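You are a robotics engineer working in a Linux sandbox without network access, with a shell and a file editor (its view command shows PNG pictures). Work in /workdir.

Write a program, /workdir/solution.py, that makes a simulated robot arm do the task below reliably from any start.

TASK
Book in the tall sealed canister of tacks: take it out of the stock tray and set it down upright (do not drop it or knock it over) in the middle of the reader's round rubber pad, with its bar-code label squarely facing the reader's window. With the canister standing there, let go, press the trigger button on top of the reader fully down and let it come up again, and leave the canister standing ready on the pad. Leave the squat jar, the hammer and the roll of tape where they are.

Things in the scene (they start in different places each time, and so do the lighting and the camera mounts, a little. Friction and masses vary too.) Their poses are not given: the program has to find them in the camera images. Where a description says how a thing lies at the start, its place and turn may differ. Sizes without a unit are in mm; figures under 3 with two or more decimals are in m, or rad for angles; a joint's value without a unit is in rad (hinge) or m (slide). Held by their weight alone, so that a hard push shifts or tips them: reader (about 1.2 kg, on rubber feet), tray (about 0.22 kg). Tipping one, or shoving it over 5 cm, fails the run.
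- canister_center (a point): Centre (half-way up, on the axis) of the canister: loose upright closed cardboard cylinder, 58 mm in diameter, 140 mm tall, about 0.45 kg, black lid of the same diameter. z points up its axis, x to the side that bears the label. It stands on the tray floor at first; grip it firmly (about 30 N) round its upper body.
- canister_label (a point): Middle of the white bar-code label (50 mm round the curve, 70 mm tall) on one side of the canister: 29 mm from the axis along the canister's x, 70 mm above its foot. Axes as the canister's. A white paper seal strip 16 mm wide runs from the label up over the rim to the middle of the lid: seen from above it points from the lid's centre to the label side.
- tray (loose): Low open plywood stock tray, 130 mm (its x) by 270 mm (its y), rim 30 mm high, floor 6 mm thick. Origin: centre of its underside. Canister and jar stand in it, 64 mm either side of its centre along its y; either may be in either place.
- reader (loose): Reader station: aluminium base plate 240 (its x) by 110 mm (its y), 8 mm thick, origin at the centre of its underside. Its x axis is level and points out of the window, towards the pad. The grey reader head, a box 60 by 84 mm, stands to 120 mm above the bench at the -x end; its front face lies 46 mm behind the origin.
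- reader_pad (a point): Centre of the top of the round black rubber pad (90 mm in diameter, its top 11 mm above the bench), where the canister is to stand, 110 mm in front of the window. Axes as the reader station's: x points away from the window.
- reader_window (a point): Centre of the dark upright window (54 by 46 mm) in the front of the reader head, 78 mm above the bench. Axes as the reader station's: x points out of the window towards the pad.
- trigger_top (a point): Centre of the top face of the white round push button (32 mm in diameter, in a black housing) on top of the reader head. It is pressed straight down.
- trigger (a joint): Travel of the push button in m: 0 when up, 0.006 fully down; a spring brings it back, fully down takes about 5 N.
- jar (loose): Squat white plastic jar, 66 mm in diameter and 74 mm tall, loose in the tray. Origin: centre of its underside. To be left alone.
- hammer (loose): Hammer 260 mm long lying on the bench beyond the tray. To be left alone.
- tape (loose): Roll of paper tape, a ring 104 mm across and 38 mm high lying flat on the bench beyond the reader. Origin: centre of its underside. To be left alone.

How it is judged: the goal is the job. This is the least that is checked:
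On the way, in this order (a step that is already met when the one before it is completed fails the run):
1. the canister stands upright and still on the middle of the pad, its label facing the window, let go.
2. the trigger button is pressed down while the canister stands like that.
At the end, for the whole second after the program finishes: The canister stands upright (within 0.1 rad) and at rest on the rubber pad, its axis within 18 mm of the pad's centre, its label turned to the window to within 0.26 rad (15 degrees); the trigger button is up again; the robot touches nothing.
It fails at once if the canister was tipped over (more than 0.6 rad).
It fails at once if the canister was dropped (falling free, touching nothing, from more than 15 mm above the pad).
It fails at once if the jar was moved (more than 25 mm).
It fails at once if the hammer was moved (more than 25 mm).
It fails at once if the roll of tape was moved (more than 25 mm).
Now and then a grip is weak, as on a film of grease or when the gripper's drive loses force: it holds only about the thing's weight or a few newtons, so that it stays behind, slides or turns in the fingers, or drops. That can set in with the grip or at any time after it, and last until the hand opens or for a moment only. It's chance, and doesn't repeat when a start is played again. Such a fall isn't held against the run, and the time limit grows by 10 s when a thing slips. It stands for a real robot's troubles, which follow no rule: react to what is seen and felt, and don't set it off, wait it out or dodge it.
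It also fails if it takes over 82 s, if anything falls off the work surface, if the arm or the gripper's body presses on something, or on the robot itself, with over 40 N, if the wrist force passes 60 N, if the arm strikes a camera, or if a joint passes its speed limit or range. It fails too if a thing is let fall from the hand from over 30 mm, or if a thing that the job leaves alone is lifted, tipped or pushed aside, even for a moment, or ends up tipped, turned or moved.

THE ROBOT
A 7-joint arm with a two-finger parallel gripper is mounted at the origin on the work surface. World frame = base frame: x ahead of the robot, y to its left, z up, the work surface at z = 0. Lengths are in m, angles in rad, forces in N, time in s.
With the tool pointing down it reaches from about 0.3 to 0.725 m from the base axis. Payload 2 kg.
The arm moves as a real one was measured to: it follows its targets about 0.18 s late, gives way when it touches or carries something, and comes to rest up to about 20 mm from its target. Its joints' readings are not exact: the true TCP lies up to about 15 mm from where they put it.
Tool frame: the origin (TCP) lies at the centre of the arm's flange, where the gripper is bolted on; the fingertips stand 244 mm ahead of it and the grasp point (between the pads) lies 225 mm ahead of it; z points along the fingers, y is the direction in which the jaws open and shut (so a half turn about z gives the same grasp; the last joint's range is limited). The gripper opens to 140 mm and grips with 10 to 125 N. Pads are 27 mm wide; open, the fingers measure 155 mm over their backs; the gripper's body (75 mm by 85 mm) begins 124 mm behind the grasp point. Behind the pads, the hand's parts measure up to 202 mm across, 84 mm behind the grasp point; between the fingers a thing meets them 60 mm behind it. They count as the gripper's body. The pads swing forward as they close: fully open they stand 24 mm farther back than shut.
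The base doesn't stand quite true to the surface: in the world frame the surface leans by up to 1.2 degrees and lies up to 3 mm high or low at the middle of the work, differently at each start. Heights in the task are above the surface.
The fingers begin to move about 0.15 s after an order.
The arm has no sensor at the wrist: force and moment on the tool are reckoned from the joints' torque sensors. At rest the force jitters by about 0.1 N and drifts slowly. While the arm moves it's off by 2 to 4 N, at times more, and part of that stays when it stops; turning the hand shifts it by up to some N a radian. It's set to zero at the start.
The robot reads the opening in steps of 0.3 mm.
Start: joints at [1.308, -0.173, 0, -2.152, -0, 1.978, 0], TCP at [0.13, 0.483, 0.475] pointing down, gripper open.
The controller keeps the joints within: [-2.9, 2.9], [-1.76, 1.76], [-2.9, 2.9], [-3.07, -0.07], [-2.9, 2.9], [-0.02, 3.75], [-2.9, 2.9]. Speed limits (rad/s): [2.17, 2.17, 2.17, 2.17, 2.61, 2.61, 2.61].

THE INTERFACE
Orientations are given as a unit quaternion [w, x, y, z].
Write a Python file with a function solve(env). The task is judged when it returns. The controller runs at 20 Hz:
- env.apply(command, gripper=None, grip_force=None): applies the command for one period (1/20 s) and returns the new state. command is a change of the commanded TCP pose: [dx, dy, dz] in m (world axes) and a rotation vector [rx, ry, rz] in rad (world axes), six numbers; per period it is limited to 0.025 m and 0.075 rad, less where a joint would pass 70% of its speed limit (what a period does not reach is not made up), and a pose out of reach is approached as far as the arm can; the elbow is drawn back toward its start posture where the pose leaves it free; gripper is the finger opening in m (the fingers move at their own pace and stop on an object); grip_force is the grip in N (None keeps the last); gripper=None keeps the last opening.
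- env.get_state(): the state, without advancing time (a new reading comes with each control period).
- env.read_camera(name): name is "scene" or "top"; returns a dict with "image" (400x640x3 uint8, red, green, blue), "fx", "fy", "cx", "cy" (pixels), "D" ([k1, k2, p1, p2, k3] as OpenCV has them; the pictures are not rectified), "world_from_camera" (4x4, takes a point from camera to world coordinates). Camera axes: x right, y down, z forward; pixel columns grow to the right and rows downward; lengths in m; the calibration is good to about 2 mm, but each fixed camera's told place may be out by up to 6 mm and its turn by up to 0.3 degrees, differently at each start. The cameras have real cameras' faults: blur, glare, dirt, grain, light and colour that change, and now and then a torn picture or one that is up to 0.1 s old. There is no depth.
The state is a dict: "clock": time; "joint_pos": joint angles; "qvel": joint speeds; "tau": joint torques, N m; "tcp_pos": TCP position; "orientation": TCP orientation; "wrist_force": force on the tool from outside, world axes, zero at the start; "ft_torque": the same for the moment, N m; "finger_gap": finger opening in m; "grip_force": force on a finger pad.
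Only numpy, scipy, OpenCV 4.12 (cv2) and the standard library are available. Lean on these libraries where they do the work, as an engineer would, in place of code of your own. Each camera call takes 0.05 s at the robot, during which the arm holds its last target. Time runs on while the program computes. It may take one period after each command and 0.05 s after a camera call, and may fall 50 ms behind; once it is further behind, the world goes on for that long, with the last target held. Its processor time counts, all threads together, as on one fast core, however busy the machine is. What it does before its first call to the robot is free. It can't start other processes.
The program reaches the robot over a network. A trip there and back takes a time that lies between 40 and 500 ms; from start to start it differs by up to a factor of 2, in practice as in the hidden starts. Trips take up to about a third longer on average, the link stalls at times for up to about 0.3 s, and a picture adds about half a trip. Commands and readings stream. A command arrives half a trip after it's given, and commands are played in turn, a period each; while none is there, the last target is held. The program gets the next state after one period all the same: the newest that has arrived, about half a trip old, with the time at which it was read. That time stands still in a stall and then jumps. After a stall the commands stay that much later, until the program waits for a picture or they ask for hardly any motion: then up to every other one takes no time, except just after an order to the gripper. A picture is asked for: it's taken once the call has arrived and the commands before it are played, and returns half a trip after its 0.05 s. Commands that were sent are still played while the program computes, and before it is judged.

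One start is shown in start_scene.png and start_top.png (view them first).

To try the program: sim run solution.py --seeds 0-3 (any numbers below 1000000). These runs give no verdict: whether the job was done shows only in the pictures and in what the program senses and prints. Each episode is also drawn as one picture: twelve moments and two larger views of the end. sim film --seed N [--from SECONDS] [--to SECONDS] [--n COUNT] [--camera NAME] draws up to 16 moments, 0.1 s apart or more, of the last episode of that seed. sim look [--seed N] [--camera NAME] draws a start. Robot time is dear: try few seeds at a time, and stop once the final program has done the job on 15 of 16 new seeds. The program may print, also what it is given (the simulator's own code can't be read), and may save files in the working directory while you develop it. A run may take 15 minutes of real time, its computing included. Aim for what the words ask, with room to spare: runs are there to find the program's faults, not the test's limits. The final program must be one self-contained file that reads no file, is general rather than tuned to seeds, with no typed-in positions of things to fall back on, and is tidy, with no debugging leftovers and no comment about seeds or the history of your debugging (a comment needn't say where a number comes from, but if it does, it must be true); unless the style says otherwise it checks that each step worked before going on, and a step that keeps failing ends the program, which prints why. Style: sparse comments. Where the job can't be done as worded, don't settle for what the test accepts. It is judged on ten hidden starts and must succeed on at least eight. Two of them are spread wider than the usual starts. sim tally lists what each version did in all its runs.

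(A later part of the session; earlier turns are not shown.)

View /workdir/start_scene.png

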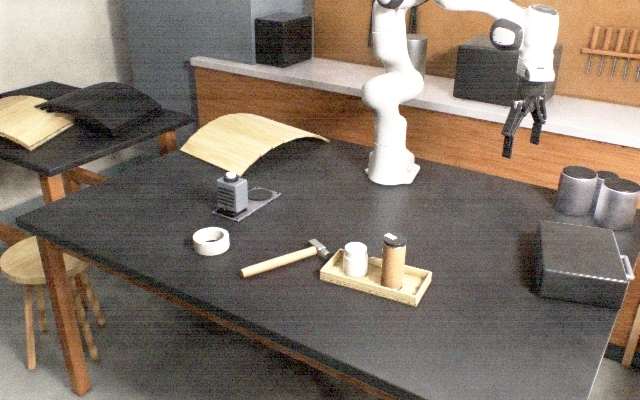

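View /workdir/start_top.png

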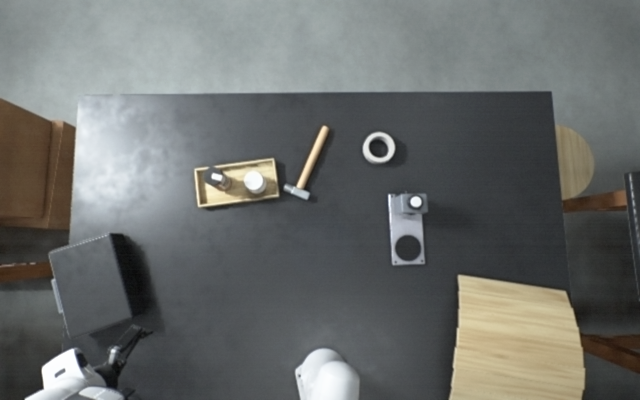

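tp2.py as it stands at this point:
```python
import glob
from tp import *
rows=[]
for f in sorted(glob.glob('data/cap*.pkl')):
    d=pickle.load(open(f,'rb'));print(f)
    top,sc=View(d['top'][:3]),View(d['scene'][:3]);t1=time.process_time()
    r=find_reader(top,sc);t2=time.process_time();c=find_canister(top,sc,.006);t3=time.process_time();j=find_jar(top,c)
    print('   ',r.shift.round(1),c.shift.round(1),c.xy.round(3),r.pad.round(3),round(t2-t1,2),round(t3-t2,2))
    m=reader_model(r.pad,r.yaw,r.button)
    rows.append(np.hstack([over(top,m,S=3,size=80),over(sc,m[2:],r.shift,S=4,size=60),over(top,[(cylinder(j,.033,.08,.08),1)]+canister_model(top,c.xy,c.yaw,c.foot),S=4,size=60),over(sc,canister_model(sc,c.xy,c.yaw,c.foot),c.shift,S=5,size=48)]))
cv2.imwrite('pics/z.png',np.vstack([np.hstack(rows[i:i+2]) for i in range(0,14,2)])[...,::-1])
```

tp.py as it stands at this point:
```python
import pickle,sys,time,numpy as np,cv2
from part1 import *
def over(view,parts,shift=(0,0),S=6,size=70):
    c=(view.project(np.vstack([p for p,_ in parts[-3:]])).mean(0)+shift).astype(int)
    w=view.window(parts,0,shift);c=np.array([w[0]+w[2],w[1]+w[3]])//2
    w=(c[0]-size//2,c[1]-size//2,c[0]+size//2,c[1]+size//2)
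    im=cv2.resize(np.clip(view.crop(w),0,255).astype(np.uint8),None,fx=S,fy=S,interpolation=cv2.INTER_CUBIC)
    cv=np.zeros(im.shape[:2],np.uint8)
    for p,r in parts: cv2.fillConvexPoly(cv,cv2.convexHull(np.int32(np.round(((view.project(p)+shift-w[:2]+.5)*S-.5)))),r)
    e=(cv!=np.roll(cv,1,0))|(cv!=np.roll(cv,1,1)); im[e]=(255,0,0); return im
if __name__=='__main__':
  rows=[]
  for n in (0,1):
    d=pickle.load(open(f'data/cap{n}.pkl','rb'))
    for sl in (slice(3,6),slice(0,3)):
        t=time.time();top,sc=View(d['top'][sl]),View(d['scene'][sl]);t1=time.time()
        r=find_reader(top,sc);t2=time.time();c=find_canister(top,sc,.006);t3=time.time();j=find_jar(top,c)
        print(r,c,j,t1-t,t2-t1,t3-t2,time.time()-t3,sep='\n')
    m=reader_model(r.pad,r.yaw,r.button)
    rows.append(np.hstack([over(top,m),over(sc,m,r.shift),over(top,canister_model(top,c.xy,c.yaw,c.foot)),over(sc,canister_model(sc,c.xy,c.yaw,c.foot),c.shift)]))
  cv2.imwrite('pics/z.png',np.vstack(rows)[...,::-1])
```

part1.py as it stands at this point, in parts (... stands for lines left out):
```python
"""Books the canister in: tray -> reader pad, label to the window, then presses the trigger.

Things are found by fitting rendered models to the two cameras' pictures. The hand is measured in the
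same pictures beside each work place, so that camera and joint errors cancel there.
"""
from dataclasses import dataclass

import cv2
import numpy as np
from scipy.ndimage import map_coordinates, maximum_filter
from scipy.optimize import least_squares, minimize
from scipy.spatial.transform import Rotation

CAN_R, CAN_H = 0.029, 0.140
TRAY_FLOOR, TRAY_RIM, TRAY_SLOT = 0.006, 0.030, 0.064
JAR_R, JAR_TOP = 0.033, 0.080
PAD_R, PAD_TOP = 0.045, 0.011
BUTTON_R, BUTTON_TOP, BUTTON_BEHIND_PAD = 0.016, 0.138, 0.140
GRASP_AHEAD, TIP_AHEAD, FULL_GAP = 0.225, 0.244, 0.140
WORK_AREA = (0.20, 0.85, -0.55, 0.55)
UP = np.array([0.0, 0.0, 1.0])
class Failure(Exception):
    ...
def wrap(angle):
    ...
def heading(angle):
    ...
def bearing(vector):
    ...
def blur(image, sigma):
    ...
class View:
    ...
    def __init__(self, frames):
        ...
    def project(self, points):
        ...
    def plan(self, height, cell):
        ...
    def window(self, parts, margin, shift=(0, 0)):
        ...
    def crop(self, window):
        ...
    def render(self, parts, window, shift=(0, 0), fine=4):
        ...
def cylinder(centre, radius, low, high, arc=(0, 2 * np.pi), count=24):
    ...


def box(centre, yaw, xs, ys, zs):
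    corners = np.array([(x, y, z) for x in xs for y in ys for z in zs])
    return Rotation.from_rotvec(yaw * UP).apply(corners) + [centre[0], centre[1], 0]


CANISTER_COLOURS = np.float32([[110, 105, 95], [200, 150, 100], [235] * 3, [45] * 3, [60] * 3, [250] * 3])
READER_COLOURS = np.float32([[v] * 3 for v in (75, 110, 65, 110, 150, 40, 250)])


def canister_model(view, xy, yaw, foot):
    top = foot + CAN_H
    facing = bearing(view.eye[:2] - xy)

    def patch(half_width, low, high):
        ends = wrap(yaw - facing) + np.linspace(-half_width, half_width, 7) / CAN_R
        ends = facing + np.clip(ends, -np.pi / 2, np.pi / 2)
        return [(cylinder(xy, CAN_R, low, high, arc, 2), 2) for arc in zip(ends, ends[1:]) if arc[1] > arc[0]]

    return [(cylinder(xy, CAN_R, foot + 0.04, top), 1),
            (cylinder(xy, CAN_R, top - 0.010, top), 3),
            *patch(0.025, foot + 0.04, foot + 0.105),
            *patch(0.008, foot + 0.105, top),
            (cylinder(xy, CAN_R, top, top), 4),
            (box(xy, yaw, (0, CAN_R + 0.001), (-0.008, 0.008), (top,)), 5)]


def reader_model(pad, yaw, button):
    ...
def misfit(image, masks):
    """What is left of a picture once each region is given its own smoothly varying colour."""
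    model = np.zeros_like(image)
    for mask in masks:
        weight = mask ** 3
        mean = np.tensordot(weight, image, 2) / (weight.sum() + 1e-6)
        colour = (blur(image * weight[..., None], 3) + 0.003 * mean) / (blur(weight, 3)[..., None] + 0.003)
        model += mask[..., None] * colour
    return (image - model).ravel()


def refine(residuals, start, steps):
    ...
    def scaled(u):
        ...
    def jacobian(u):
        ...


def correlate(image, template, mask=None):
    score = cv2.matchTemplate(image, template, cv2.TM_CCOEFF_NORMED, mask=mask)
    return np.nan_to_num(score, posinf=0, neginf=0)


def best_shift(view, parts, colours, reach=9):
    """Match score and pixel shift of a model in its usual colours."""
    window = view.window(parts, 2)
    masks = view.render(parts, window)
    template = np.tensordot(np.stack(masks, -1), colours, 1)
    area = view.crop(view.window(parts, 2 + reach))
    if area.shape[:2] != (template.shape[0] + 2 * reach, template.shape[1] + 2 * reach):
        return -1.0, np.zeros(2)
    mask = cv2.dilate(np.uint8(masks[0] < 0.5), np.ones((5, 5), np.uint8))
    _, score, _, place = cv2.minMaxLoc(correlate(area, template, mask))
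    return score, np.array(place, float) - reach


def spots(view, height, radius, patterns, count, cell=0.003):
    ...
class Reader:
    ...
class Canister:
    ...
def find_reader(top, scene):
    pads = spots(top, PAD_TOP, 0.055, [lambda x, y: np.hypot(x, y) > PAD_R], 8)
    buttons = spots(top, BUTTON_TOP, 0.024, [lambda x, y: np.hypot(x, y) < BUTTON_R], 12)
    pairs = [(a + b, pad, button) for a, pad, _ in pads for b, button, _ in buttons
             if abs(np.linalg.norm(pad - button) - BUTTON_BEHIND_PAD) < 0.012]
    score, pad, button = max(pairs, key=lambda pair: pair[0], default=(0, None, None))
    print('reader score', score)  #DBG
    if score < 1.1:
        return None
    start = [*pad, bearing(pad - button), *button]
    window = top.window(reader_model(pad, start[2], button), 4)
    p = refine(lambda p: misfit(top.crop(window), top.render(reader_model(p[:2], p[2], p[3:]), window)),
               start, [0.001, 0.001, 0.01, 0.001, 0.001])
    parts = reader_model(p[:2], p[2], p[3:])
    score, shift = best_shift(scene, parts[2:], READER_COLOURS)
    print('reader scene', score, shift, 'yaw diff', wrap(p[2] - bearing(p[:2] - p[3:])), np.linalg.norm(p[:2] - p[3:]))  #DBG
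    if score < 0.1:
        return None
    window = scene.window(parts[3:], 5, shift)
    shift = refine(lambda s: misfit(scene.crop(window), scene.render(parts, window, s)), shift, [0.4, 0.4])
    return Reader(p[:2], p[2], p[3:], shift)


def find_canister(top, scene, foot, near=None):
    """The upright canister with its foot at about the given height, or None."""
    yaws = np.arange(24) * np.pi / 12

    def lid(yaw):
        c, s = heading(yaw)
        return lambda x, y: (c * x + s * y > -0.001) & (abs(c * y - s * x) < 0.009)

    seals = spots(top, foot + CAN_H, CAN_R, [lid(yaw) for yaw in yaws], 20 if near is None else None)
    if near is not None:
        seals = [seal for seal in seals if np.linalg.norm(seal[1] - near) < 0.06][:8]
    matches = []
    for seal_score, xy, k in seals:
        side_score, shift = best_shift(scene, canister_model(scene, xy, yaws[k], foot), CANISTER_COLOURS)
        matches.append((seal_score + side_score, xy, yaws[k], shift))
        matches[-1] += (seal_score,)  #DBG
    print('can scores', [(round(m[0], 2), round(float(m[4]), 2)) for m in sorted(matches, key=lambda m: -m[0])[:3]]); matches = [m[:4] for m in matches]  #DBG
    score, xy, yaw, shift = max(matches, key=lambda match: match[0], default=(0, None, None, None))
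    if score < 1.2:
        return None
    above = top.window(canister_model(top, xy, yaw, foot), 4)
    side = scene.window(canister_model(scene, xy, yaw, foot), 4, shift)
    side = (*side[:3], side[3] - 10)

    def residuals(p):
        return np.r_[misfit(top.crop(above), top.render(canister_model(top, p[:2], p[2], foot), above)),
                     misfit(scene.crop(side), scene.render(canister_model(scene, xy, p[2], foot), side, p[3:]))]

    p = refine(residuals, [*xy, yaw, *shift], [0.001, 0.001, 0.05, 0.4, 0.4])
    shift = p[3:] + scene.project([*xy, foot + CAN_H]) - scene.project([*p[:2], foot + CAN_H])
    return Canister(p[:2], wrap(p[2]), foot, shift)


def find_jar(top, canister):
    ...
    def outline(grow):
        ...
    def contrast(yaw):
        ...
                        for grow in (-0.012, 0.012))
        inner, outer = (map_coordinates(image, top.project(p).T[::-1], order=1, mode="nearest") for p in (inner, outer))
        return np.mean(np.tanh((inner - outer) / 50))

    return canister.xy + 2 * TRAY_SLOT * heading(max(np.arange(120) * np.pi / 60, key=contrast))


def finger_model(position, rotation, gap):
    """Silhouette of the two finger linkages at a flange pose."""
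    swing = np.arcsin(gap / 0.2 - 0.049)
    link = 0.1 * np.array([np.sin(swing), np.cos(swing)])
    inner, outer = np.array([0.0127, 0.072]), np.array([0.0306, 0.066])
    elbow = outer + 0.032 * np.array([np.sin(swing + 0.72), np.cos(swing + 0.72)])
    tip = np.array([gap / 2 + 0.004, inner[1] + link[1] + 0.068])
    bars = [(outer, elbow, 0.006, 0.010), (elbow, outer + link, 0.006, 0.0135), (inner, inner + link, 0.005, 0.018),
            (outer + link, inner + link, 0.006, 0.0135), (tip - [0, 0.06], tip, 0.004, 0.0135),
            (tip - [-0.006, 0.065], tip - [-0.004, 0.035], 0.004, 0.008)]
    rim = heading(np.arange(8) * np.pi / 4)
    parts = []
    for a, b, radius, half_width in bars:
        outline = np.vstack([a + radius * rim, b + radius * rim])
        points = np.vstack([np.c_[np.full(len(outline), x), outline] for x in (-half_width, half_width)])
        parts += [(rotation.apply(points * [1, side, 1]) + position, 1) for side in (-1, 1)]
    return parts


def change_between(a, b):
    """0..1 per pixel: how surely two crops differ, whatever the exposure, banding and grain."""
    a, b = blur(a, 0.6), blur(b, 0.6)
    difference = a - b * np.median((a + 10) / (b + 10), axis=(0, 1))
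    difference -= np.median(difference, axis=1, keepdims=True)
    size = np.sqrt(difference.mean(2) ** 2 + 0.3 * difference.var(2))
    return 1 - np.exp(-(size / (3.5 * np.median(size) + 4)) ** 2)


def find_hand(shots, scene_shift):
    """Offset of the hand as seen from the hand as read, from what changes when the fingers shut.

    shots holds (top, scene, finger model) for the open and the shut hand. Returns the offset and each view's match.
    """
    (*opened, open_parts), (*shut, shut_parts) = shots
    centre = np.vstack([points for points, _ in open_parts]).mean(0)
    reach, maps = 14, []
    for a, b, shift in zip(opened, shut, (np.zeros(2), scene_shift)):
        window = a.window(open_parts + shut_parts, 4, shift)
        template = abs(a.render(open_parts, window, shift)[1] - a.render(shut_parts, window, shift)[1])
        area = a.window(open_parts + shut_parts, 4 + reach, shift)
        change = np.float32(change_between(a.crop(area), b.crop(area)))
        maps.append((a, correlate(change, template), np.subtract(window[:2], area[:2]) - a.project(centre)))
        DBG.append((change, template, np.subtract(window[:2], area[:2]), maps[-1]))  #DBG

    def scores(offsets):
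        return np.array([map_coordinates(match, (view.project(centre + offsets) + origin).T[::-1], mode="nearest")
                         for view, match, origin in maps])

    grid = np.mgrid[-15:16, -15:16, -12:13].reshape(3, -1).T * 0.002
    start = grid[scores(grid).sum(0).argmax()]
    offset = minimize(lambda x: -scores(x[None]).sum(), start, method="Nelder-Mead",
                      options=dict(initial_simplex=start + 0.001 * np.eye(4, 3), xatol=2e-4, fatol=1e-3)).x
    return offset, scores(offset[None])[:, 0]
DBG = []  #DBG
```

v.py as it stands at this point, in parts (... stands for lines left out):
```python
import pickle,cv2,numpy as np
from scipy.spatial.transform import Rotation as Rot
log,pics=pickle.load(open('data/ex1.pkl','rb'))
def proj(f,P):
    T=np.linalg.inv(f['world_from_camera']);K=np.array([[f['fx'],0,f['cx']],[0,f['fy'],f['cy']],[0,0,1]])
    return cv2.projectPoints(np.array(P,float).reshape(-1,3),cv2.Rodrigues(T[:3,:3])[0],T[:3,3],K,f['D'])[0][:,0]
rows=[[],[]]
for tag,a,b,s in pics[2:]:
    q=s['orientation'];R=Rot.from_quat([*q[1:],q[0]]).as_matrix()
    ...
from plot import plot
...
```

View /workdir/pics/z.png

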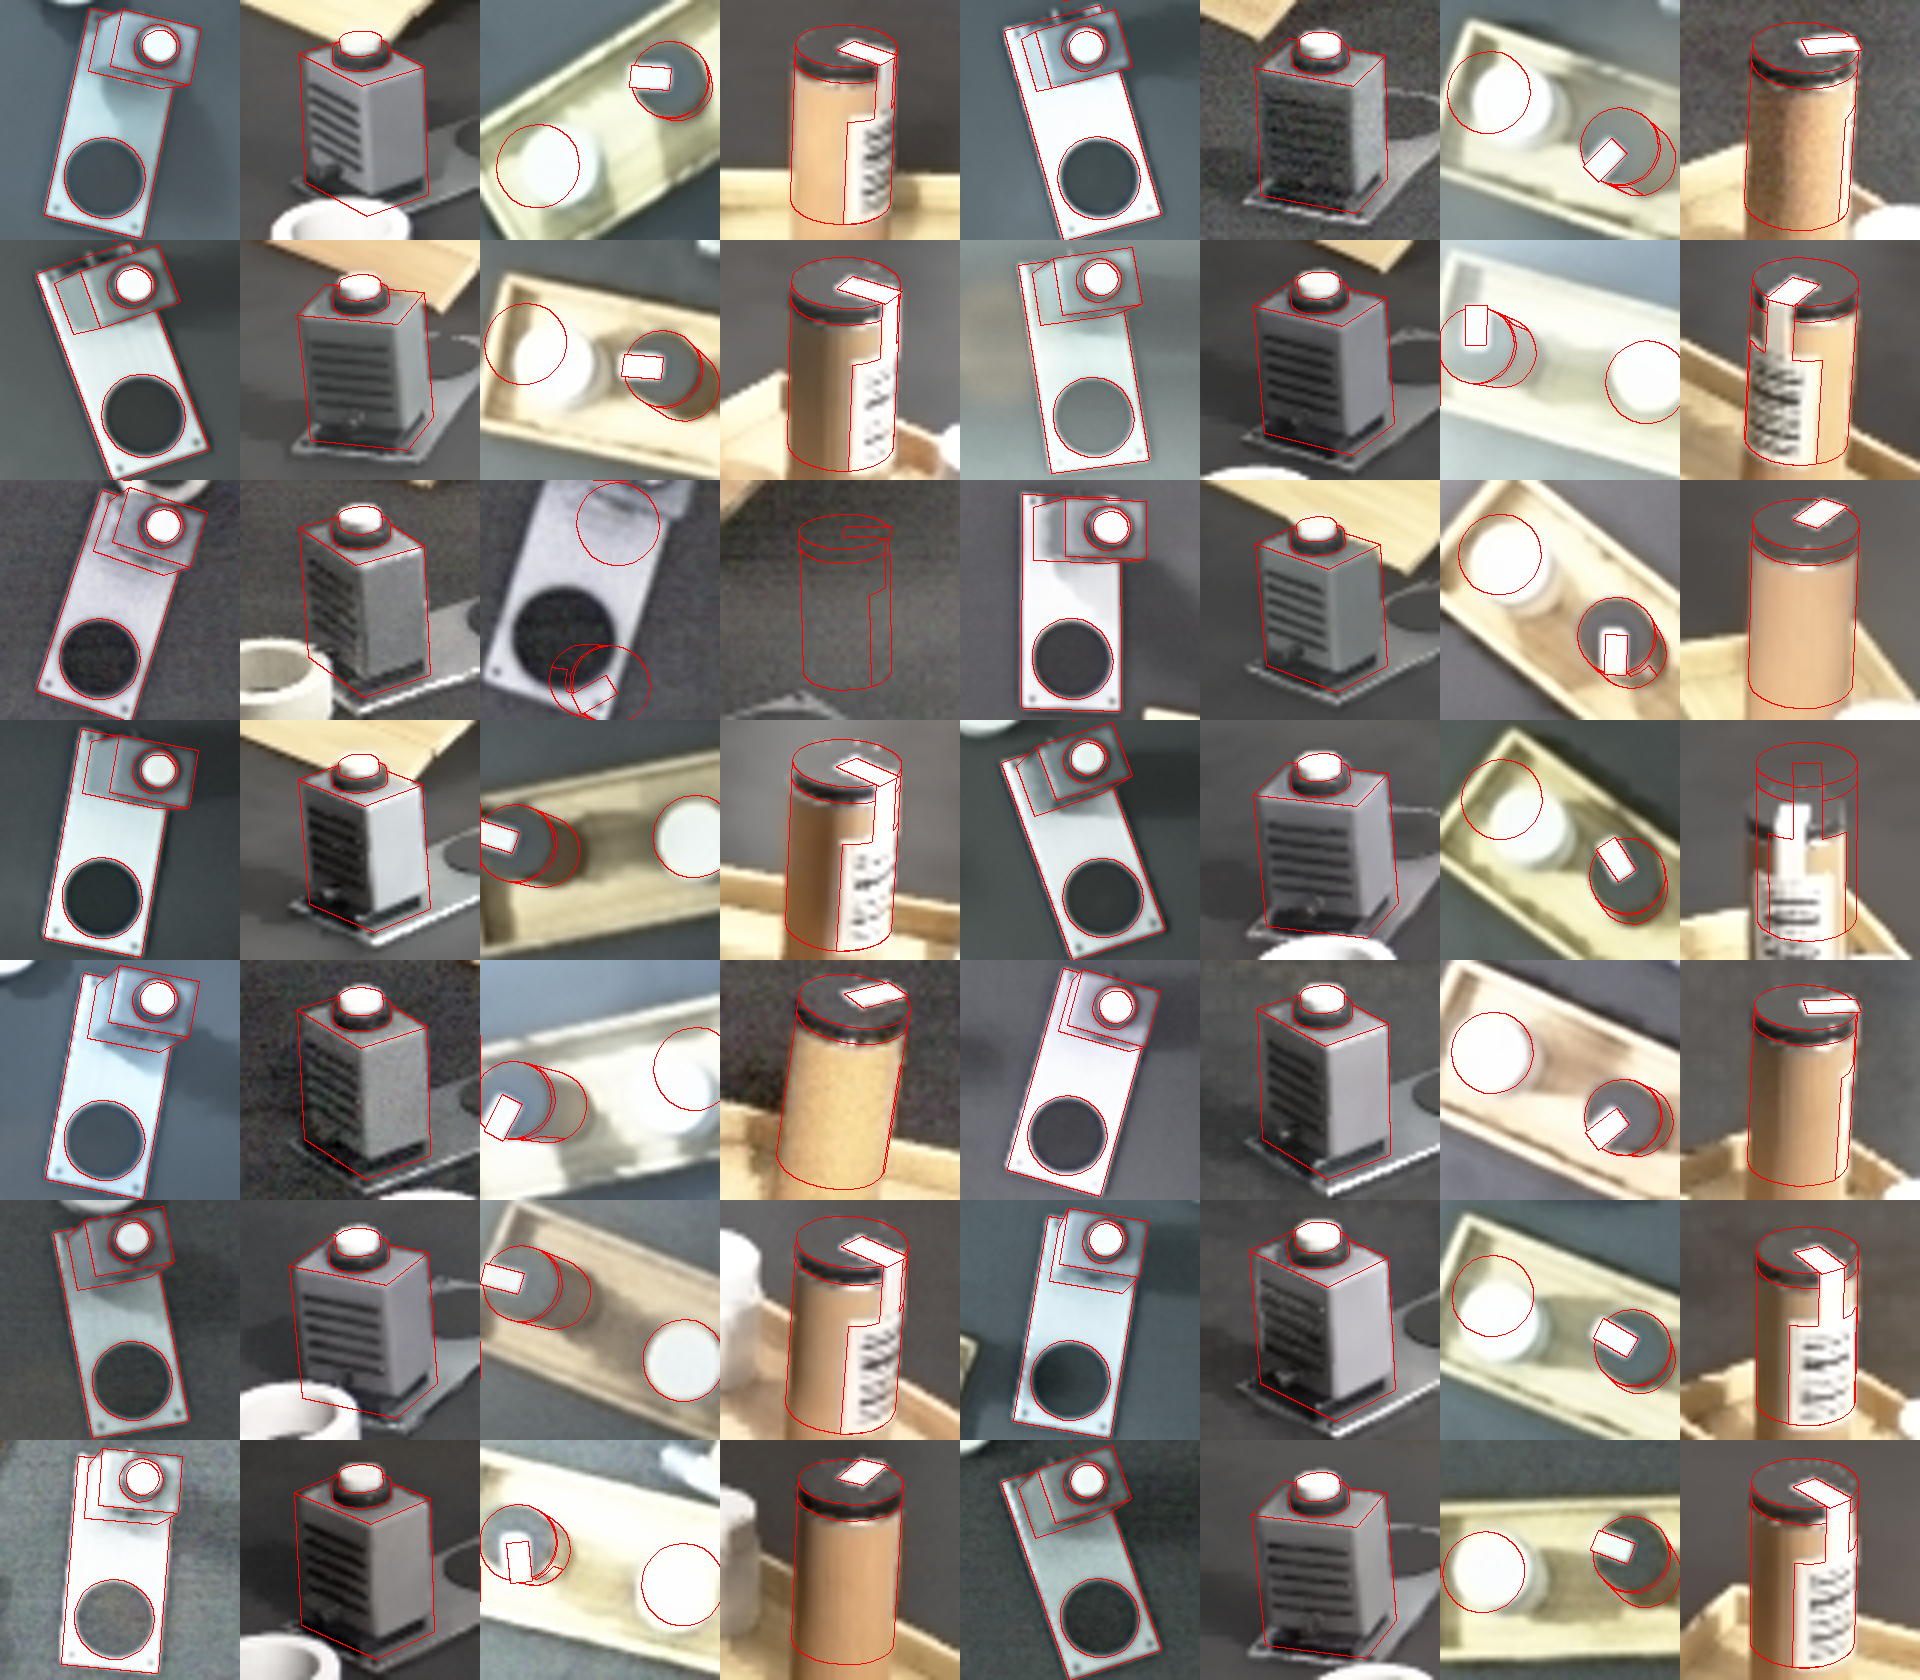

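```bash
cd /workdir; python3 - <<'E'
s=open('part1.py').read()
a=s.index('def best_shift');b=s.index('def spots')
s=s[:a]+'''def best_shift(view, parts, colours, rows, surround, reach=10):
    """Match score and pixel shift of a model's uppermost rows in their usual colours."""
    left, upper, right, _ = view.window(parts, 2)
    window = left, upper, right, upper + rows
    area = view.crop(np.maximum(np.add(window, [-reach, -reach, reach, reach]), 0))
    if area.shape[:2] != (rows + 2 * reach, right - left + 2 * reach):
        return -1.0, np.zeros(2)
    masks = view.render(parts, window)
    template = np.tensordot(np.stack(masks, -1), colours, 1)
    mask = cv2.dilate(np.uint8(masks[0] < 0.5), np.ones((2 * surround + 1,) * 2, np.uint8))
    _, score, _, (u, v) = cv2.minMaxLoc(correlate(area, template, mask))
    contrast = area[v:v + rows, u:u + right - left][mask > 0].std(0).mean()
    return score * contrast / np.hypot(contrast, 20), np.array([u, v], float) - reach


'''+s[b:]
s=s.replace("best_shift(scene, parts[2:], READER_COLOURS)","best_shift(scene, parts[2:], READER_COLOURS, 18, 0)")
s=s.replace("best_shift(scene, canister_model(scene, xy, yaws[k], foot), CANISTER_COLOURS)","best_shift(scene, canister_model(scene, xy, yaws[k], foot), CANISTER_COLOURS, 28, 2)")
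s=s.replace("[[110, 105, 95], [200","[[80] * 3, [200").replace("[60] * 3, [250]","[70] * 3, [250]").replace("(75, 110, 65, 110, 150, 40, 250)","(75, 110, 65, 110, 140, 50, 250)")
s=s.replace("if score < 0.1:","if score < 0.4:")
a=s.index('    def residuals(p):\n        return np.r_');b=s.index('    shift = p[3:] +')
s=s[:a]+'''    @cache
    def from_above(x, y, turn):
        return misfit(top.crop(above), top.render(canister_model(top, np.array([x, y]), turn, foot), above))

    @cache
    def from_side(turn, *pixels):
        return misfit(scene.crop(side), scene.render(canister_model(scene, xy, turn, foot), side, pixels))

    p = refine(lambda p: np.r_[from_above(*p[:3]), from_side(*p[2:])], [*xy, yaw, *shift],
               [0.001, 0.001, 0.05, 0.4, 0.4])
'''+s[b:]
s=s.replace("from dataclasses import dataclass\n","from dataclasses import dataclass\nfrom functools import cache\n")
s=s.replace("mean = np.tensordot(weight, image, 2) / (weight.sum() + 1e-6)","mean = weight.ravel() @ image.reshape(-1, 3) / (weight.sum() + 1e-6)")
s=s.replace("20 if near is None else None","14 if near is None else None").replace("< 0.06][:8]","< 0.06][:5]")
open('part1.py','w').write(s)
E
OMP_NUM_THREADS=1 python3 tp2.py | grep -v "reader score" | sed 's/np.float32//g'
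cat > th.py <<'E'
from tp import *
import part1
def pose(s): q=s['orientation']; return s['tcp_pos'],Rotation.from_quat([*q[1:],q[0]]),s['finger_gap']
def hand_pic(dbg,off,S=3):
    ims=[]
    for ch,tm,org,(view,match,origin),centre in dbg:
        im=cv2.resize(np.uint8(ch*255),None,fx=S,fy=S,interpolation=cv2.INTER_NEAREST)[...,None].repeat(3,2)
        o=view.project(centre+off)+origin
        t=cv2.warpAffine(tm,np.float32([[S,0,o[0]*S+(S-1)/2],[0,S,o[1]*S+(S-1)/2]]),im.shape[1::-1])>.4
        im[(t!=np.roll(t,1,0))|(t!=np.roll(t,1,1))]=(0,0,255)
        c=np.zeros((330,400,3),np.uint8);im=im[:330,:400];c[:im.shape[0],:im.shape[1]]=im;ims.append(c)
    return np.hstack(ims)
if __name__=='__main__':
  log,pics=pickle.load(open('data/ex1.pkl','rb'));rows=[]
  for i in (2,7):
    shots=[(View([p[2]]),View([p[1]]),finger_model(*pose(p[3]))) for p in pics[i:i+2]]
    t=time.process_time();off,sc=find_hand(shots,np.array([3.,-5]));print(off,sc,time.process_time()-t)
    rows.append(hand_pic(part1.DBG[-2:],off))
  cv2.imwrite('pics/h.png',cv2.resize(np.vstack(rows),None,fx=1.6,fy=1.6))
E
sed -i 's/maps\[-1\]))  #DBG/maps[-1], centre))  #DBG/' part1.py; OMP_NUM_THREADS=1 python3 th.py
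```

View /workdir/pics/h.png

```text
data/cap0.pkl
reader scene 0.8017271 [-4.  2.] yaw diff -0.002535544287279201 0.1437699872012783
can scores [((1.72), 0.89), ((1.4), 0.89), ((1.31), 0.92)]
    [-3.6  2. ] [-3.4  2.1] [0.492 0.093] [ 0.372 -0.237] 0.48 0.94
data/cap1.pkl
reader scene 0.76187253 [ 2. -3.] yaw diff 0.014713724414300966 0.14009227140769162
can scores [((1.59), 0.94), ((1.21), 0.83), ((1.21), 0.76)]
    [ 1.8 -2.9] [ 3.3 -5.3] [0.56  0.185] [ 0.369 -0.244] 0.37 0.94
data/cap_3466ce.pkl
reader scene 0.75508434 [2. 0.] yaw diff 0.010528957212452283 0.13787147617507403
can scores [((1.55), 0.88), ((1.36), 0.92), ((1.14), 0.74)]
    [2.  0.1] [ 3.2 -2.4] [0.557 0.204] [ 0.394 -0.388] 0.46 0.98
data/cap_3b6613.pkl
reader scene 0.8289142 [-2. -1.] yaw diff -0.00010365963129466138 0.14214868292000074
can scores [((1.52), 0.81), ((1.22), 0.82), ((1.12), 0.82)]
    [-2.6 -0.9] [-2.3  0.8] [0.486 0.264] [ 0.427 -0.294] 0.36 1.06
data/cap_57f47e.pkl
reader scene 0.6986826 [-1.  0.] yaw diff -0.008184146195111541 0.14465719438655167
can scores [((1.28), 0.93), ((1.24), 0.93), ((1.22), 0.95)]
    [-1.8  0.2] [11.4 -3. ] [0.631 0.099] [ 0.462 -0.22 ] 0.42 1.0
data/cap_634208.pkl
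reader scene 0.82748216 [-1.  0.] yaw diff -0.014144999750906884 0.13970696612356656
can scores [((1.72), 0.87), ((1.29), 0.83), ((1.15), 0.88)]
    [-1.  -0.2] [-0.8  2.2] [0.58  0.179] [ 0.356 -0.37 ] 0.35 0.98
data/cap_66f02e.pkl
reader scene 0.5881557 [0. 0.] yaw diff -0.001306247511044134 0.14242466357649838
can scores [((1.6), 0.97), ((1.4), 0.91), ((1.19), 0.83)]
    [-0.2  0.4] [0.7 1.7] [0.527 0.3  ] [ 0.359 -0.298] 0.37 1.14
data/cap_74bbc0.pkl
reader scene 0.7735222 [-1. -2.] yaw diff 0.0058170723633526045 0.14437661056091947
can scores [((1.68), 0.94), ((1.25), 0.9), ((1.23), 0.86)]
    [-1.6 -2. ] [-0.6 -2.1] [0.555 0.069] [ 0.522 -0.321] 0.34 0.95
data/cap_868027.pkl
reader scene 0.8308102 [-3.  0.] yaw diff 0.01994957047698387 0.14199699029112164
can scores [((1.77), 0.93), ((1.3), 0.75), ((1.23), 0.81)]
    [-3.4  0. ] [-0.5 -3.5] [0.493 0.368] [ 0.491 -0.256] 0.41 0.94
data/cap_96c354.pkl
reader scene 0.73746437 [1. 1.] yaw diff 0.0031332901001985825 0.14356911885798923
can scores [((1.5), 0.9), ((1.3), 0.77), ((1.19), 0.9)]
    [0.7 1.2] [2.5 0.7] [0.502 0.153] [ 0.422 -0.111] 0.44 0.95
data/cap_a4a6df.pkl
reader scene 0.8310418 [2. 0.] yaw diff 0.01091845622138532 0.14455536237691383
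can scores [((1.73), 0.95), ((1.28), 0.86), ((1.18), 0.85)]
    [ 1.9 -0.2] [ 0.3 -1.4] [0.569 0.347] [ 0.521 -0.257] 0.34 0.99
data/cap_cac480.pkl
reader scene 0.6934524 [0. 0.] yaw diff 0.007450339457585997 0.13991200771781503
can scores [((1.74), 0.93), ((1.42), 0.91), ((1.33), 0.74)]
    [-0.   0.7] [0.6 1.4] [0.515 0.09 ] [ 0.504 -0.116] 0.4 0.94
data/cap_df505f.pkl
reader scene 0.8003333 [2. 0.] yaw diff -0.0038877157777346127 0.14379573768337403
can scores [((1.49), 0.79), ((1.46), 0.93), ((1.33), 0.91)]
    [1.6 0.2] [1.7 1.2] [0.515 0.191] [ 0.466 -0.16 ] 0.33 0.99
data/cap_eae619.pkl
reader scene 0.7841579 [4. 3.] yaw diff 0.017116051290926304 0.14085748736749068
can scores [((1.7), 0.93), ((1.41), 0.93), ((1.2), 0.85)]
    [3.1 2.9] [3.1 0.9] [0.599 0.168] [ 0.517 -0.299] 0.41 0.96
[ 0.00651128  0.00821064 -0.00433291] [0.41406426 0.53959113] 0.03438651199999998
[ 0.00755394  0.00494651 -0.00370715] [0.19751704 0.6360597 ] 0.042782871
```

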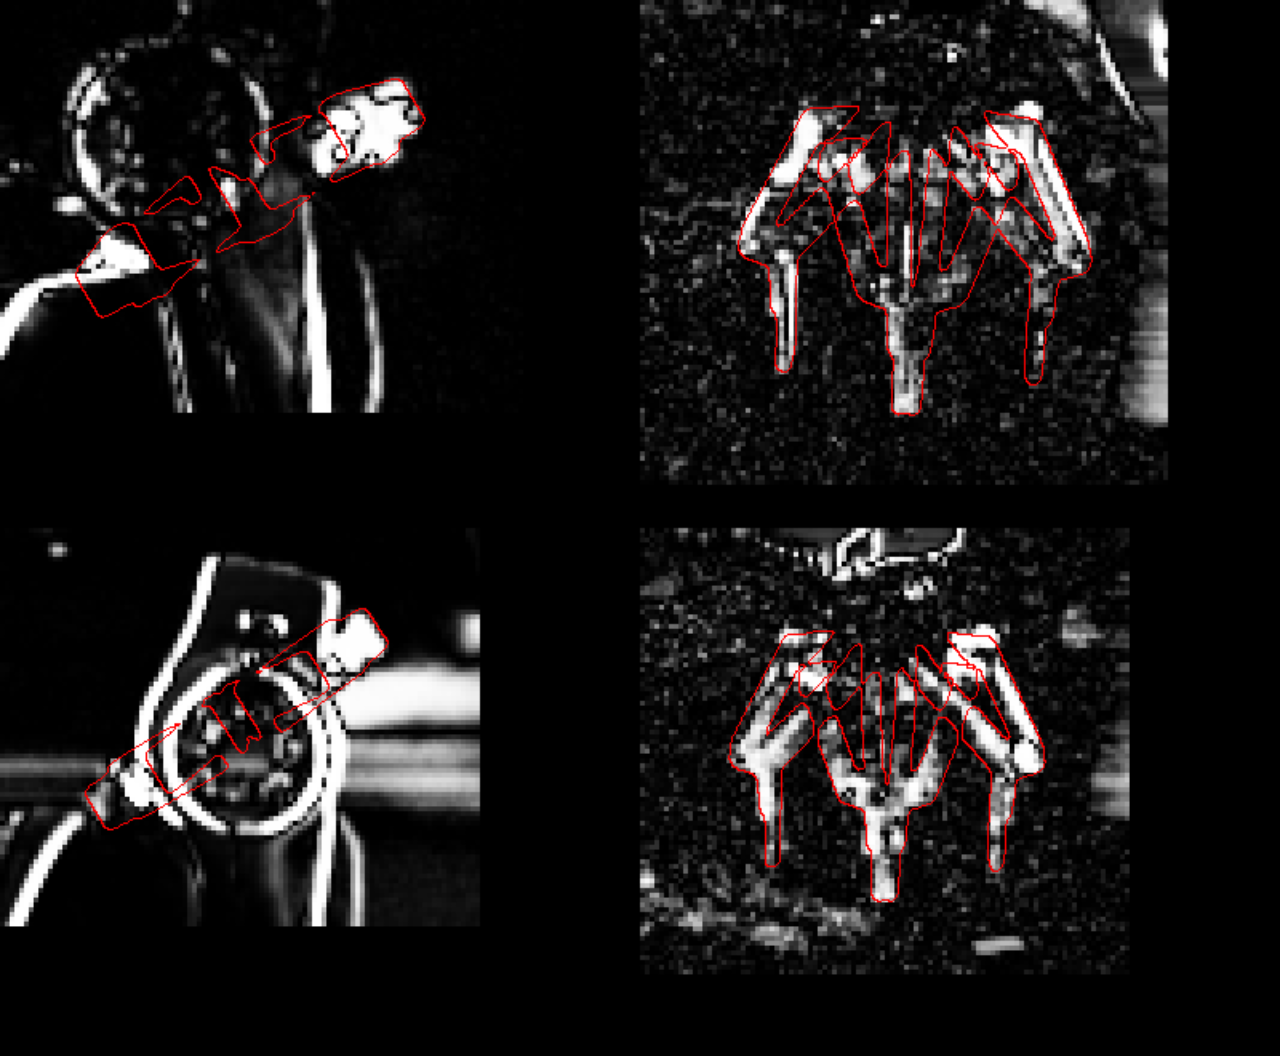

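```bash
cd /workdir; cat > t3.py <<'E'
from tp import *
yaws=np.arange(24)*np.pi/12
def lid(yaw):
    c, s = heading(yaw)
    return lambda x, y: (c * x + s * y > -0.001) & (abs(c * y - s * x) < 0.009)
ims=[]
for f in ('57f47e','df505f'):
    d=pickle.load(open(f'data/cap_{f}.pkl','rb'));top,sc=View(d['top']),View(d['scene'])
    a=top.image.clip(0,255).astype(np.uint8).copy();b=sc.image.clip(0,255).astype(np.uint8).copy()
    for s,xy,k in spots(top,.146,.029,[lid(y) for y in yaws],25):
        print(round(float(s),2),xy.round(3),k,best_shift(sc,canister_model(sc,xy,yaws[k],.006),CANISTER_COLOURS,28,2))
        cv2.circle(a,tuple(top.project([*xy,.146]).astype(int)),1,(255,0,0))
    ims.append(np.hstack([a[100:300,160:480],b[130:330,160:480]]))
cv2.imwrite('pics/z.png',cv2.resize(np.vstack(ims)[...,::-1],None,fx=2.5,fy=2.5))
E
python3 t3.py
```

View /workdir/pics/z.png

```text
0.95 [0.827 0.206] 13 (np.float32(0.26955765), array([7., 4.]))
0.95 [0.602 0.173] 19 (np.float32(0.23148689), array([10., -7.]))
0.93 [0.629 0.098] 7 (np.float32(0.35406488), array([10., -2.]))
0.93 [0.446 0.236] 19 (np.float32(0.30940232), array([-2.,  0.]))
0.82 [ 0.59  -0.253] 21 (np.float32(0.33644295), array([0., 2.]))
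0.81 [ 0.587 -0.271] 3 (np.float32(0.3799797), array([-1., -2.]))
0.81 [0.452 0.209] 7 (np.float32(0.31946647), array([-9., 10.]))
0.8 [ 0.425 -0.232] 8 (np.float32(0.33139053), array([8., 4.]))
0.8 [0.41  0.242] 17 (np.float32(0.25492755), array([-9.,  5.]))
0.79 [ 0.314 -0.418] 15 (np.float32(0.096860714), array([-10.,   5.]))
0.78 [ 0.467 -0.247] 1 (np.float32(0.30605292), array([7., 0.]))
0.77 [ 0.494 -0.157] 21 (np.float32(0.24545771), array([ 8., -9.]))
0.77 [ 0.449 -0.139] 15 (np.float32(0.23965488), array([-3., -4.]))
0.77 [ 0.425 -0.16 ] 2 (np.float32(0.32008916), array([ 0., -1.]))
0.77 [ 0.635 -0.235] 2 (np.float32(0.4092412), array([ 3., -9.]))
0.76 [ 0.407 -0.208] 21 (np.float32(0.24886161), array([10.,  4.]))
0.74 [0.491 0.203] 8 (np.float32(0.33197644), array([-1.,  6.]))
0.74 [ 0.677 -0.307] 3 (np.float32(0.0897862), array([-6.,  7.]))
0.73 [0.488 0.245] 17 (np.float32(0.29511297), array([-10.,   3.]))
0.73 [ 0.623 -0.193] 15 (np.float32(0.29335928), array([ 2., 10.]))
0.72 [0.38  0.029] 2 (np.float32(0.1822204), array([10., -4.]))
0.7 [ 0.641 -0.298] 23 (np.float32(0.10436636), array([-8., 10.]))
0.7 [0.5   0.032] 7 (np.float32(0.21513626), array([10., 10.]))
0.67 [ 0.713 -0.271] 15 (np.float32(0.36423165), array([ 7., 10.]))
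0.67 [ 0.71  -0.256] 17 (np.float32(0.40262622), array([ 3., 10.]))
0.93 [0.581 0.077] 16 (np.float32(0.52782834), array([-4.,  9.]))
0.91 [ 0.752 -0.067] 10 (np.float32(0.41543686), array([-10.,   9.]))
0.8 [ 0.32  -0.403] 15 (np.float32(0.12528802), array([  5., -10.]))
0.79 [0.515 0.191] 11 (np.float32(0.6994614), array([1., 1.]))
0.78 [0.413 0.02 ] 4 (np.float32(0.0440496), array([-10.,   3.]))
0.77 [ 0.626 -0.211] 8 (np.float32(0.25375974), array([-4., -6.]))
0.76 [ 0.434 -0.181] 9 (np.float32(0.22667266), array([-1., -7.]))
0.75 [ 0.473 -0.187] 1 (np.float32(0.23576805), array([ 10., -10.]))
0.74 [ 0.599 -0.187] 3 (np.float32(0.35593945), array([ 3., -2.]))
0.74 [ 0.41  -0.181] 3 (np.float32(0.27922434), array([-1., -6.]))
0.74 [ 0.617 -0.19 ] 8 (np.float32(0.20502397), array([-10.,  -6.]))
0.74 [ 0.422 -0.085] 21 (np.float32(0.10038405), array([ -3., -10.]))
0.73 [ 0.629 -0.109] 15 (np.float32(0.34180772), array([-9., -3.]))
0.72 [ 0.521 -0.01 ] 8 (np.float32(0.04250727), array([10., -5.]))
0.72 [ 0.419 -0.115] 3 (np.float32(0.22837953), array([ -1., -10.]))
0.68 [ 0.488 -0.094] 21 (np.float32(0.085938595), array([-10., -10.]))
0.67 [0.554 0.005] 7 (np.float32(0.035474986), array([ 10., -10.]))
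0.66 [ 0.635 -0.145] 10 (np.float32(0.2533251), array([  5., -10.]))
0.65 [ 0.671 -0.127] 3 (np.float32(0.354105), array([10.,  1.]))
0.64 [ 0.563 -0.193] 11 (np.float32(0.31231222), array([2., 0.]))
0.64 [ 0.698 -0.1  ] 15 (np.float32(0.23889755), array([  4., -10.]))
0.64 [ 0.671 -0.166] 22 (np.float32(0.04801079), array([-10.,  10.]))
0.63 [0.47  0.257] 22 (np.float32(0.268327), array([-10.,   7.]))
0.63 [ 0.695 -0.187] 1 (np.float32(0.14619721), array([-10.,  10.]))
0.63 [0.548 0.2  ] 21 (np.float32(0.48144907), array([10., -5.]))
```

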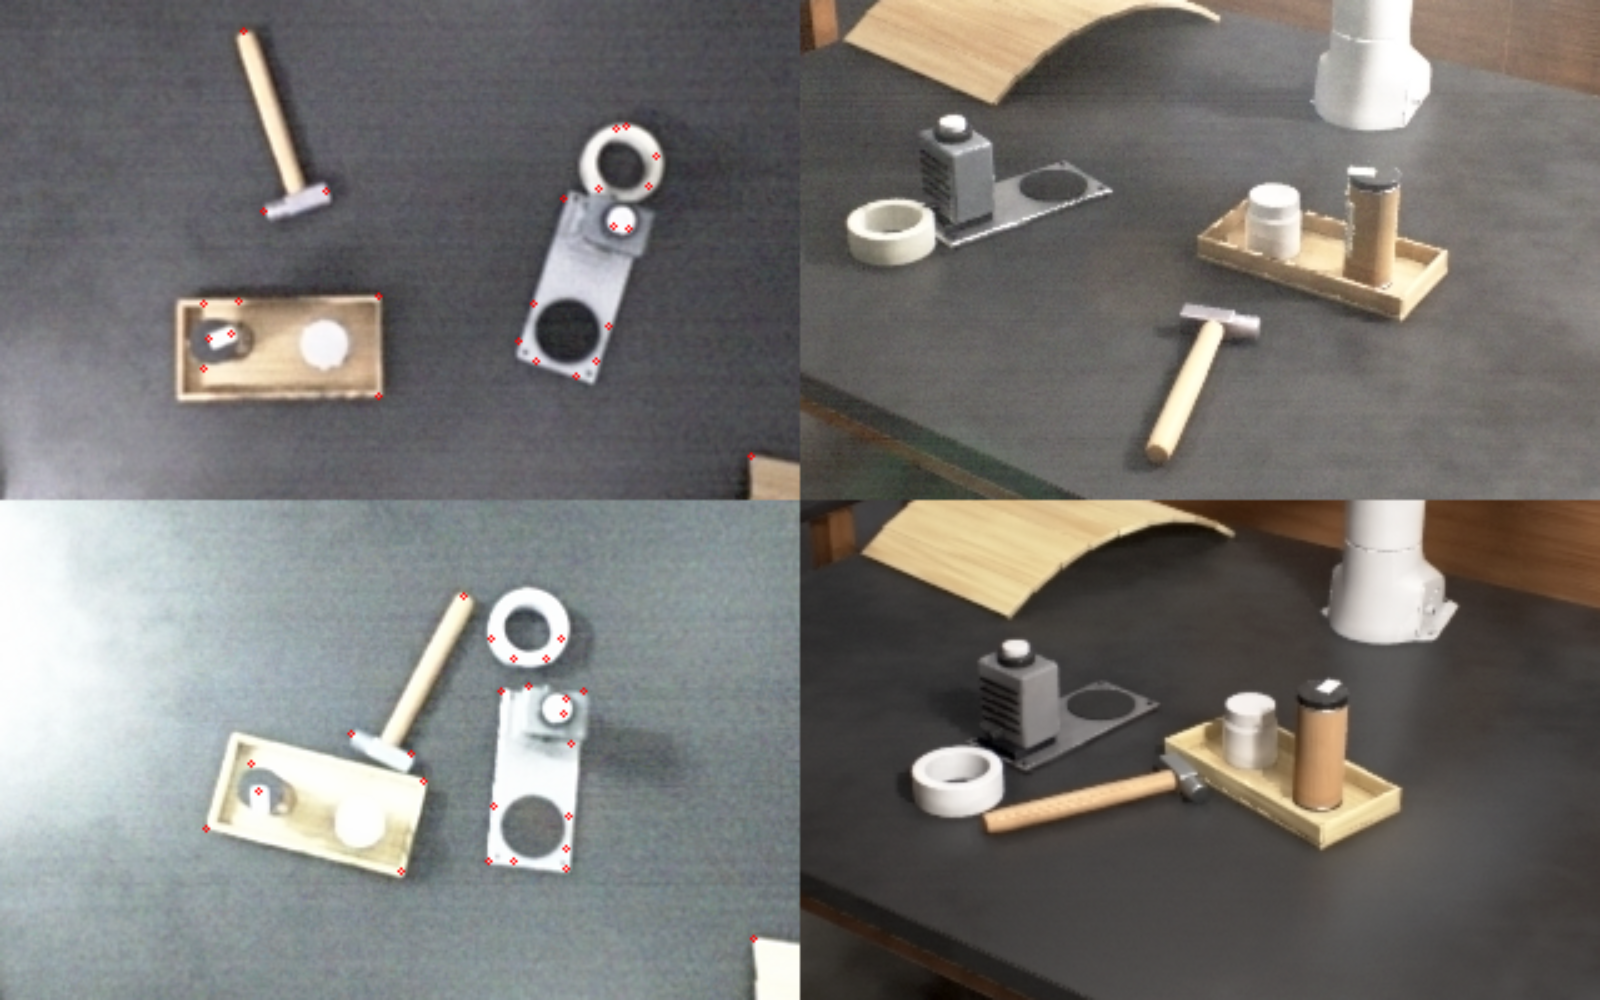

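```bash
cd /workdir; python3 - <<'E'
s=open('part1.py').read()
a=s.index('def best_shift');b=s.index('def spots')
s=s[:a]+'''def best_shift(view, parts, cues, rows, reach=10):
    """Match score and pixel shift of a model's uppermost rows."""
    left, upper, right, _ = view.window(parts, 2)
    window = left, upper, right, upper + rows
    area = view.crop(np.maximum(np.add(window, [-reach, -reach, reach, reach]), 0))
    if area.shape[:2] != (rows + 2 * reach, right - left + 2 * reach):
        return -1.0, np.zeros(2)
    masks = np.stack(view.render(parts, window), -1)
    score = 0
    for channel, values, surround in cues:
        image = area @ np.float32(channel)
        mask = cv2.dilate(np.float32(masks[..., 0] < 0.5), np.ones((2 * surround + 1,) * 2, np.uint8))
        mean, square = (cv2.matchTemplate(m, mask / mask.sum(), cv2.TM_CCORR) for m in (image, image ** 2))
        variance = np.maximum(square - mean ** 2, 0)
        score += correlate(image, masks @ np.float32(values), mask) * np.sqrt(variance / (variance + 10 ** 2))
    _, best, _, place = cv2.minMaxLoc(score / len(cues))
    return best, np.array(place, float) - reach


'''+s[b:]
a=s.index('CANISTER_COLOURS =');b=s.index('def canister_model')
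s=s[:a]+'''# A cue: colour channel weights, the usual value of each region of the model, pixels of background included.
GREY, WARMTH = (1 / 3, 1 / 3, 1 / 3), (1, 0, -1)
CANISTER_CUES = [(GREY, (80, 140, 220, 50, 70, 245), 0), (WARMTH, (0, 1, 0, 0, 0, 0), 2)]
READER_CUES = [(GREY, (75, 110, 65, 110, 140, 50, 250), 0)]


'''+s[b:]
s=s.replace("READER_COLOURS, 18, 0)","READER_CUES, 18)").replace("CANISTER_COLOURS, 28, 2)","CANISTER_CUES, 28)")
s=s.replace("matches.append((seal_score + side_score,","matches.append(((seal_score + 2 * side_score) / 3,").replace("if score < 1.2:","if score < 0.62:")
a=s.index('def change_between');b=s.index('def finger_model') if False else s.index('def find_hand')
s=s[:a]+'''def change_between(first, second, window):
    """0..1 per pixel: how surely two views differ, beyond exposure, banding, grain and a creep of the arm."""
    rows, columns = slice(window[1], window[3]), slice(window[0], window[2])
    a, b = blur(first.image[rows], 0.6), blur(second.image[rows], 0.6)
    difference = a - b * np.median((a[:, columns] + 10) / (b[:, columns] + 10), axis=(0, 1))
    difference = difference[:, columns] - np.median(difference[:, ::3], axis=1, keepdims=True)
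    size = np.sqrt(difference.mean(2) ** 2 + 0.3 * difference.var(2))
    slope = np.minimum(*(np.hypot(*np.gradient(blur(image[:, columns].mean(2), 1))) for image in (a, b)))
    return np.float32(1 - np.exp(-size ** 2 / ((3 * np.median(size) + 5) ** 2 + (2 * slope) ** 2)))


'''+s[b:]
s=s.replace("np.float32(change_between(a.crop(area), b.crop(area)))","change_between(a, b, area)")
open('part1.py','w').write(s)
E
OMP_NUM_THREADS=1 python3 tp2.py | grep -v "reader score" | sed 's/np.float32//g'; python3 th.py
```

View /workdir/pics/h.png

```text
data/cap0.pkl
reader scene 0.8473436236381531 [-4.  2.] yaw diff -0.002535544287279201 0.1437699872012783
can scores [((0.88), 0.89), ((0.67), 0.89), ((0.53), 0.92)]
    [-3.6  2. ] [-3.4  2.1] [0.492 0.093] [ 0.372 -0.237] 0.48 0.94
data/cap1.pkl
reader scene 0.7956525683403015 [ 2. -3.] yaw diff 0.014713724414300966 0.14009227140769162
can scores [((0.82), 0.94), ((0.64), 0.83), ((0.58), 0.76)]
    [ 1.8 -2.9] [ 3.3 -5.3] [0.56  0.185] [ 0.369 -0.244] 0.36 1.01
data/cap_3466ce.pkl
reader scene 0.7957092523574829 [2. 0.] yaw diff 0.010528957212452283 0.13787147617507403
can scores [((0.8), 0.88), ((0.65), 0.92), ((0.5), 0.74)]
    [2.  0.1] [ 3.2 -2.4] [0.557 0.204] [ 0.394 -0.388] 0.43 0.93
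data/cap_3b6613.pkl
reader scene 0.8673818111419678 [-2. -1.] yaw diff -0.00010365963129466138 0.14214868292000074
can scores [((0.77), 0.81), ((0.5), 0.82), ((0.46), 0.74)]
    [-2.6 -0.9] [-2.3  0.6] [0.486 0.264] [ 0.427 -0.294] 0.33 0.99
data/cap_57f47e.pkl
reader scene 0.7260647416114807 [-1.  0.] yaw diff -0.008184146195111541 0.14465719438655167
can scores [((0.69), 0.93), ((0.63), 0.81), ((0.63), 0.8)]
    [-1.8  0.2] [-1.8 -0.5] [0.445 0.237] [ 0.462 -0.22 ] 0.39 0.92
data/cap_634208.pkl
reader scene 0.8725723624229431 [-1.  0.] yaw diff -0.014144999750906884 0.13970696612356656
can scores [((0.9), 0.87), ((0.58), 0.93), ((0.45), 0.83)]
    [-1.  -0.2] [-0.8  2.2] [0.58  0.179] [ 0.356 -0.37 ] 0.43 0.97
data/cap_66f02e.pkl
reader scene 0.6062300205230713 [0. 0.] yaw diff -0.001306247511044134 0.14242466357649838
can scores [((0.83), 0.97), ((0.6), 0.76), ((0.55), 0.91)]
    [-0.2  0.4] [0.7 1.7] [0.527 0.3  ] [ 0.359 -0.298] 0.31 0.98
data/cap_74bbc0.pkl
reader scene 0.8107188940048218 [-1. -2.] yaw diff 0.0058170723633526045 0.14437661056091947
can scores [((0.8), 0.94), ((0.63), 0.87), ((0.52), 0.9)]
    [-1.6 -2. ] [-0.7 -2.5] [0.555 0.069] [ 0.522 -0.321] 0.38 0.94
data/cap_868027.pkl
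reader scene 0.860236406326294 [-3.  0.] yaw diff 0.01994957047698387 0.14199699029112164
can scores [((0.9), 0.93), ((0.58), 0.75), ((0.44), 0.81)]
    [-3.4  0. ] [-0.5 -3.5] [0.493 0.368] [ 0.491 -0.256] 0.4 0.94
data/cap_96c354.pkl
reader scene 0.7621591091156006 [1. 1.] yaw diff 0.0031332901001985825 0.14356911885798923
can scores [((0.79), 0.9), ((0.62), 0.9), ((0.48), 0.84)]
    [0.7 1.2] [2.6 0.7] [0.502 0.152] [ 0.422 -0.111] 0.4 0.93
data/cap_a4a6df.pkl
reader scene 0.8688175678253174 [2. 0.] yaw diff 0.01091845622138532 0.14455536237691383
can scores [((0.86), 0.95), ((0.56), 0.86), ((0.42), 0.77)]
    [ 1.9 -0.2] [ 0.4 -1.4] [0.569 0.347] [ 0.521 -0.257] 0.31 0.98
data/cap_cac480.pkl
reader scene 0.715928852558136 [0. 0.] yaw diff 0.007450339457585997 0.13991200771781503
can scores [((0.84), 0.93), ((0.62), 0.91), ((0.62), 0.9)]
    [-0.   0.7] [0.6 1.4] [0.515 0.09 ] [ 0.504 -0.116] 0.37 0.92
data/cap_df505f.pkl
reader scene 0.8338755369186401 [2. 0.] yaw diff -0.0038877157777346127 0.14379573768337403
can scores [((0.78), 0.79), ((0.73), 0.93), ((0.49), 0.91)]
    [1.6 0.2] [1.5 1.1] [0.515 0.192] [ 0.466 -0.16 ] 0.32 0.91
data/cap_eae619.pkl
reader scene 0.8205078840255737 [4. 3.] yaw diff 0.017116051290926304 0.14085748736749068
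can scores [((0.83), 0.93), ((0.55), 0.93), ((0.41), 0.85)]
    [3.1 2.9] [3.1 0.9] [0.599 0.168] [ 0.517 -0.299] 0.39 0.94
[ 0.00581241  0.00736703 -0.00426355] [0.5128407 0.5527626] 0.03722515400000015
[-0.028457   -0.01724239 -0.02202816] [0.20429103 0.6306946 ] 0.03652249399999996
```

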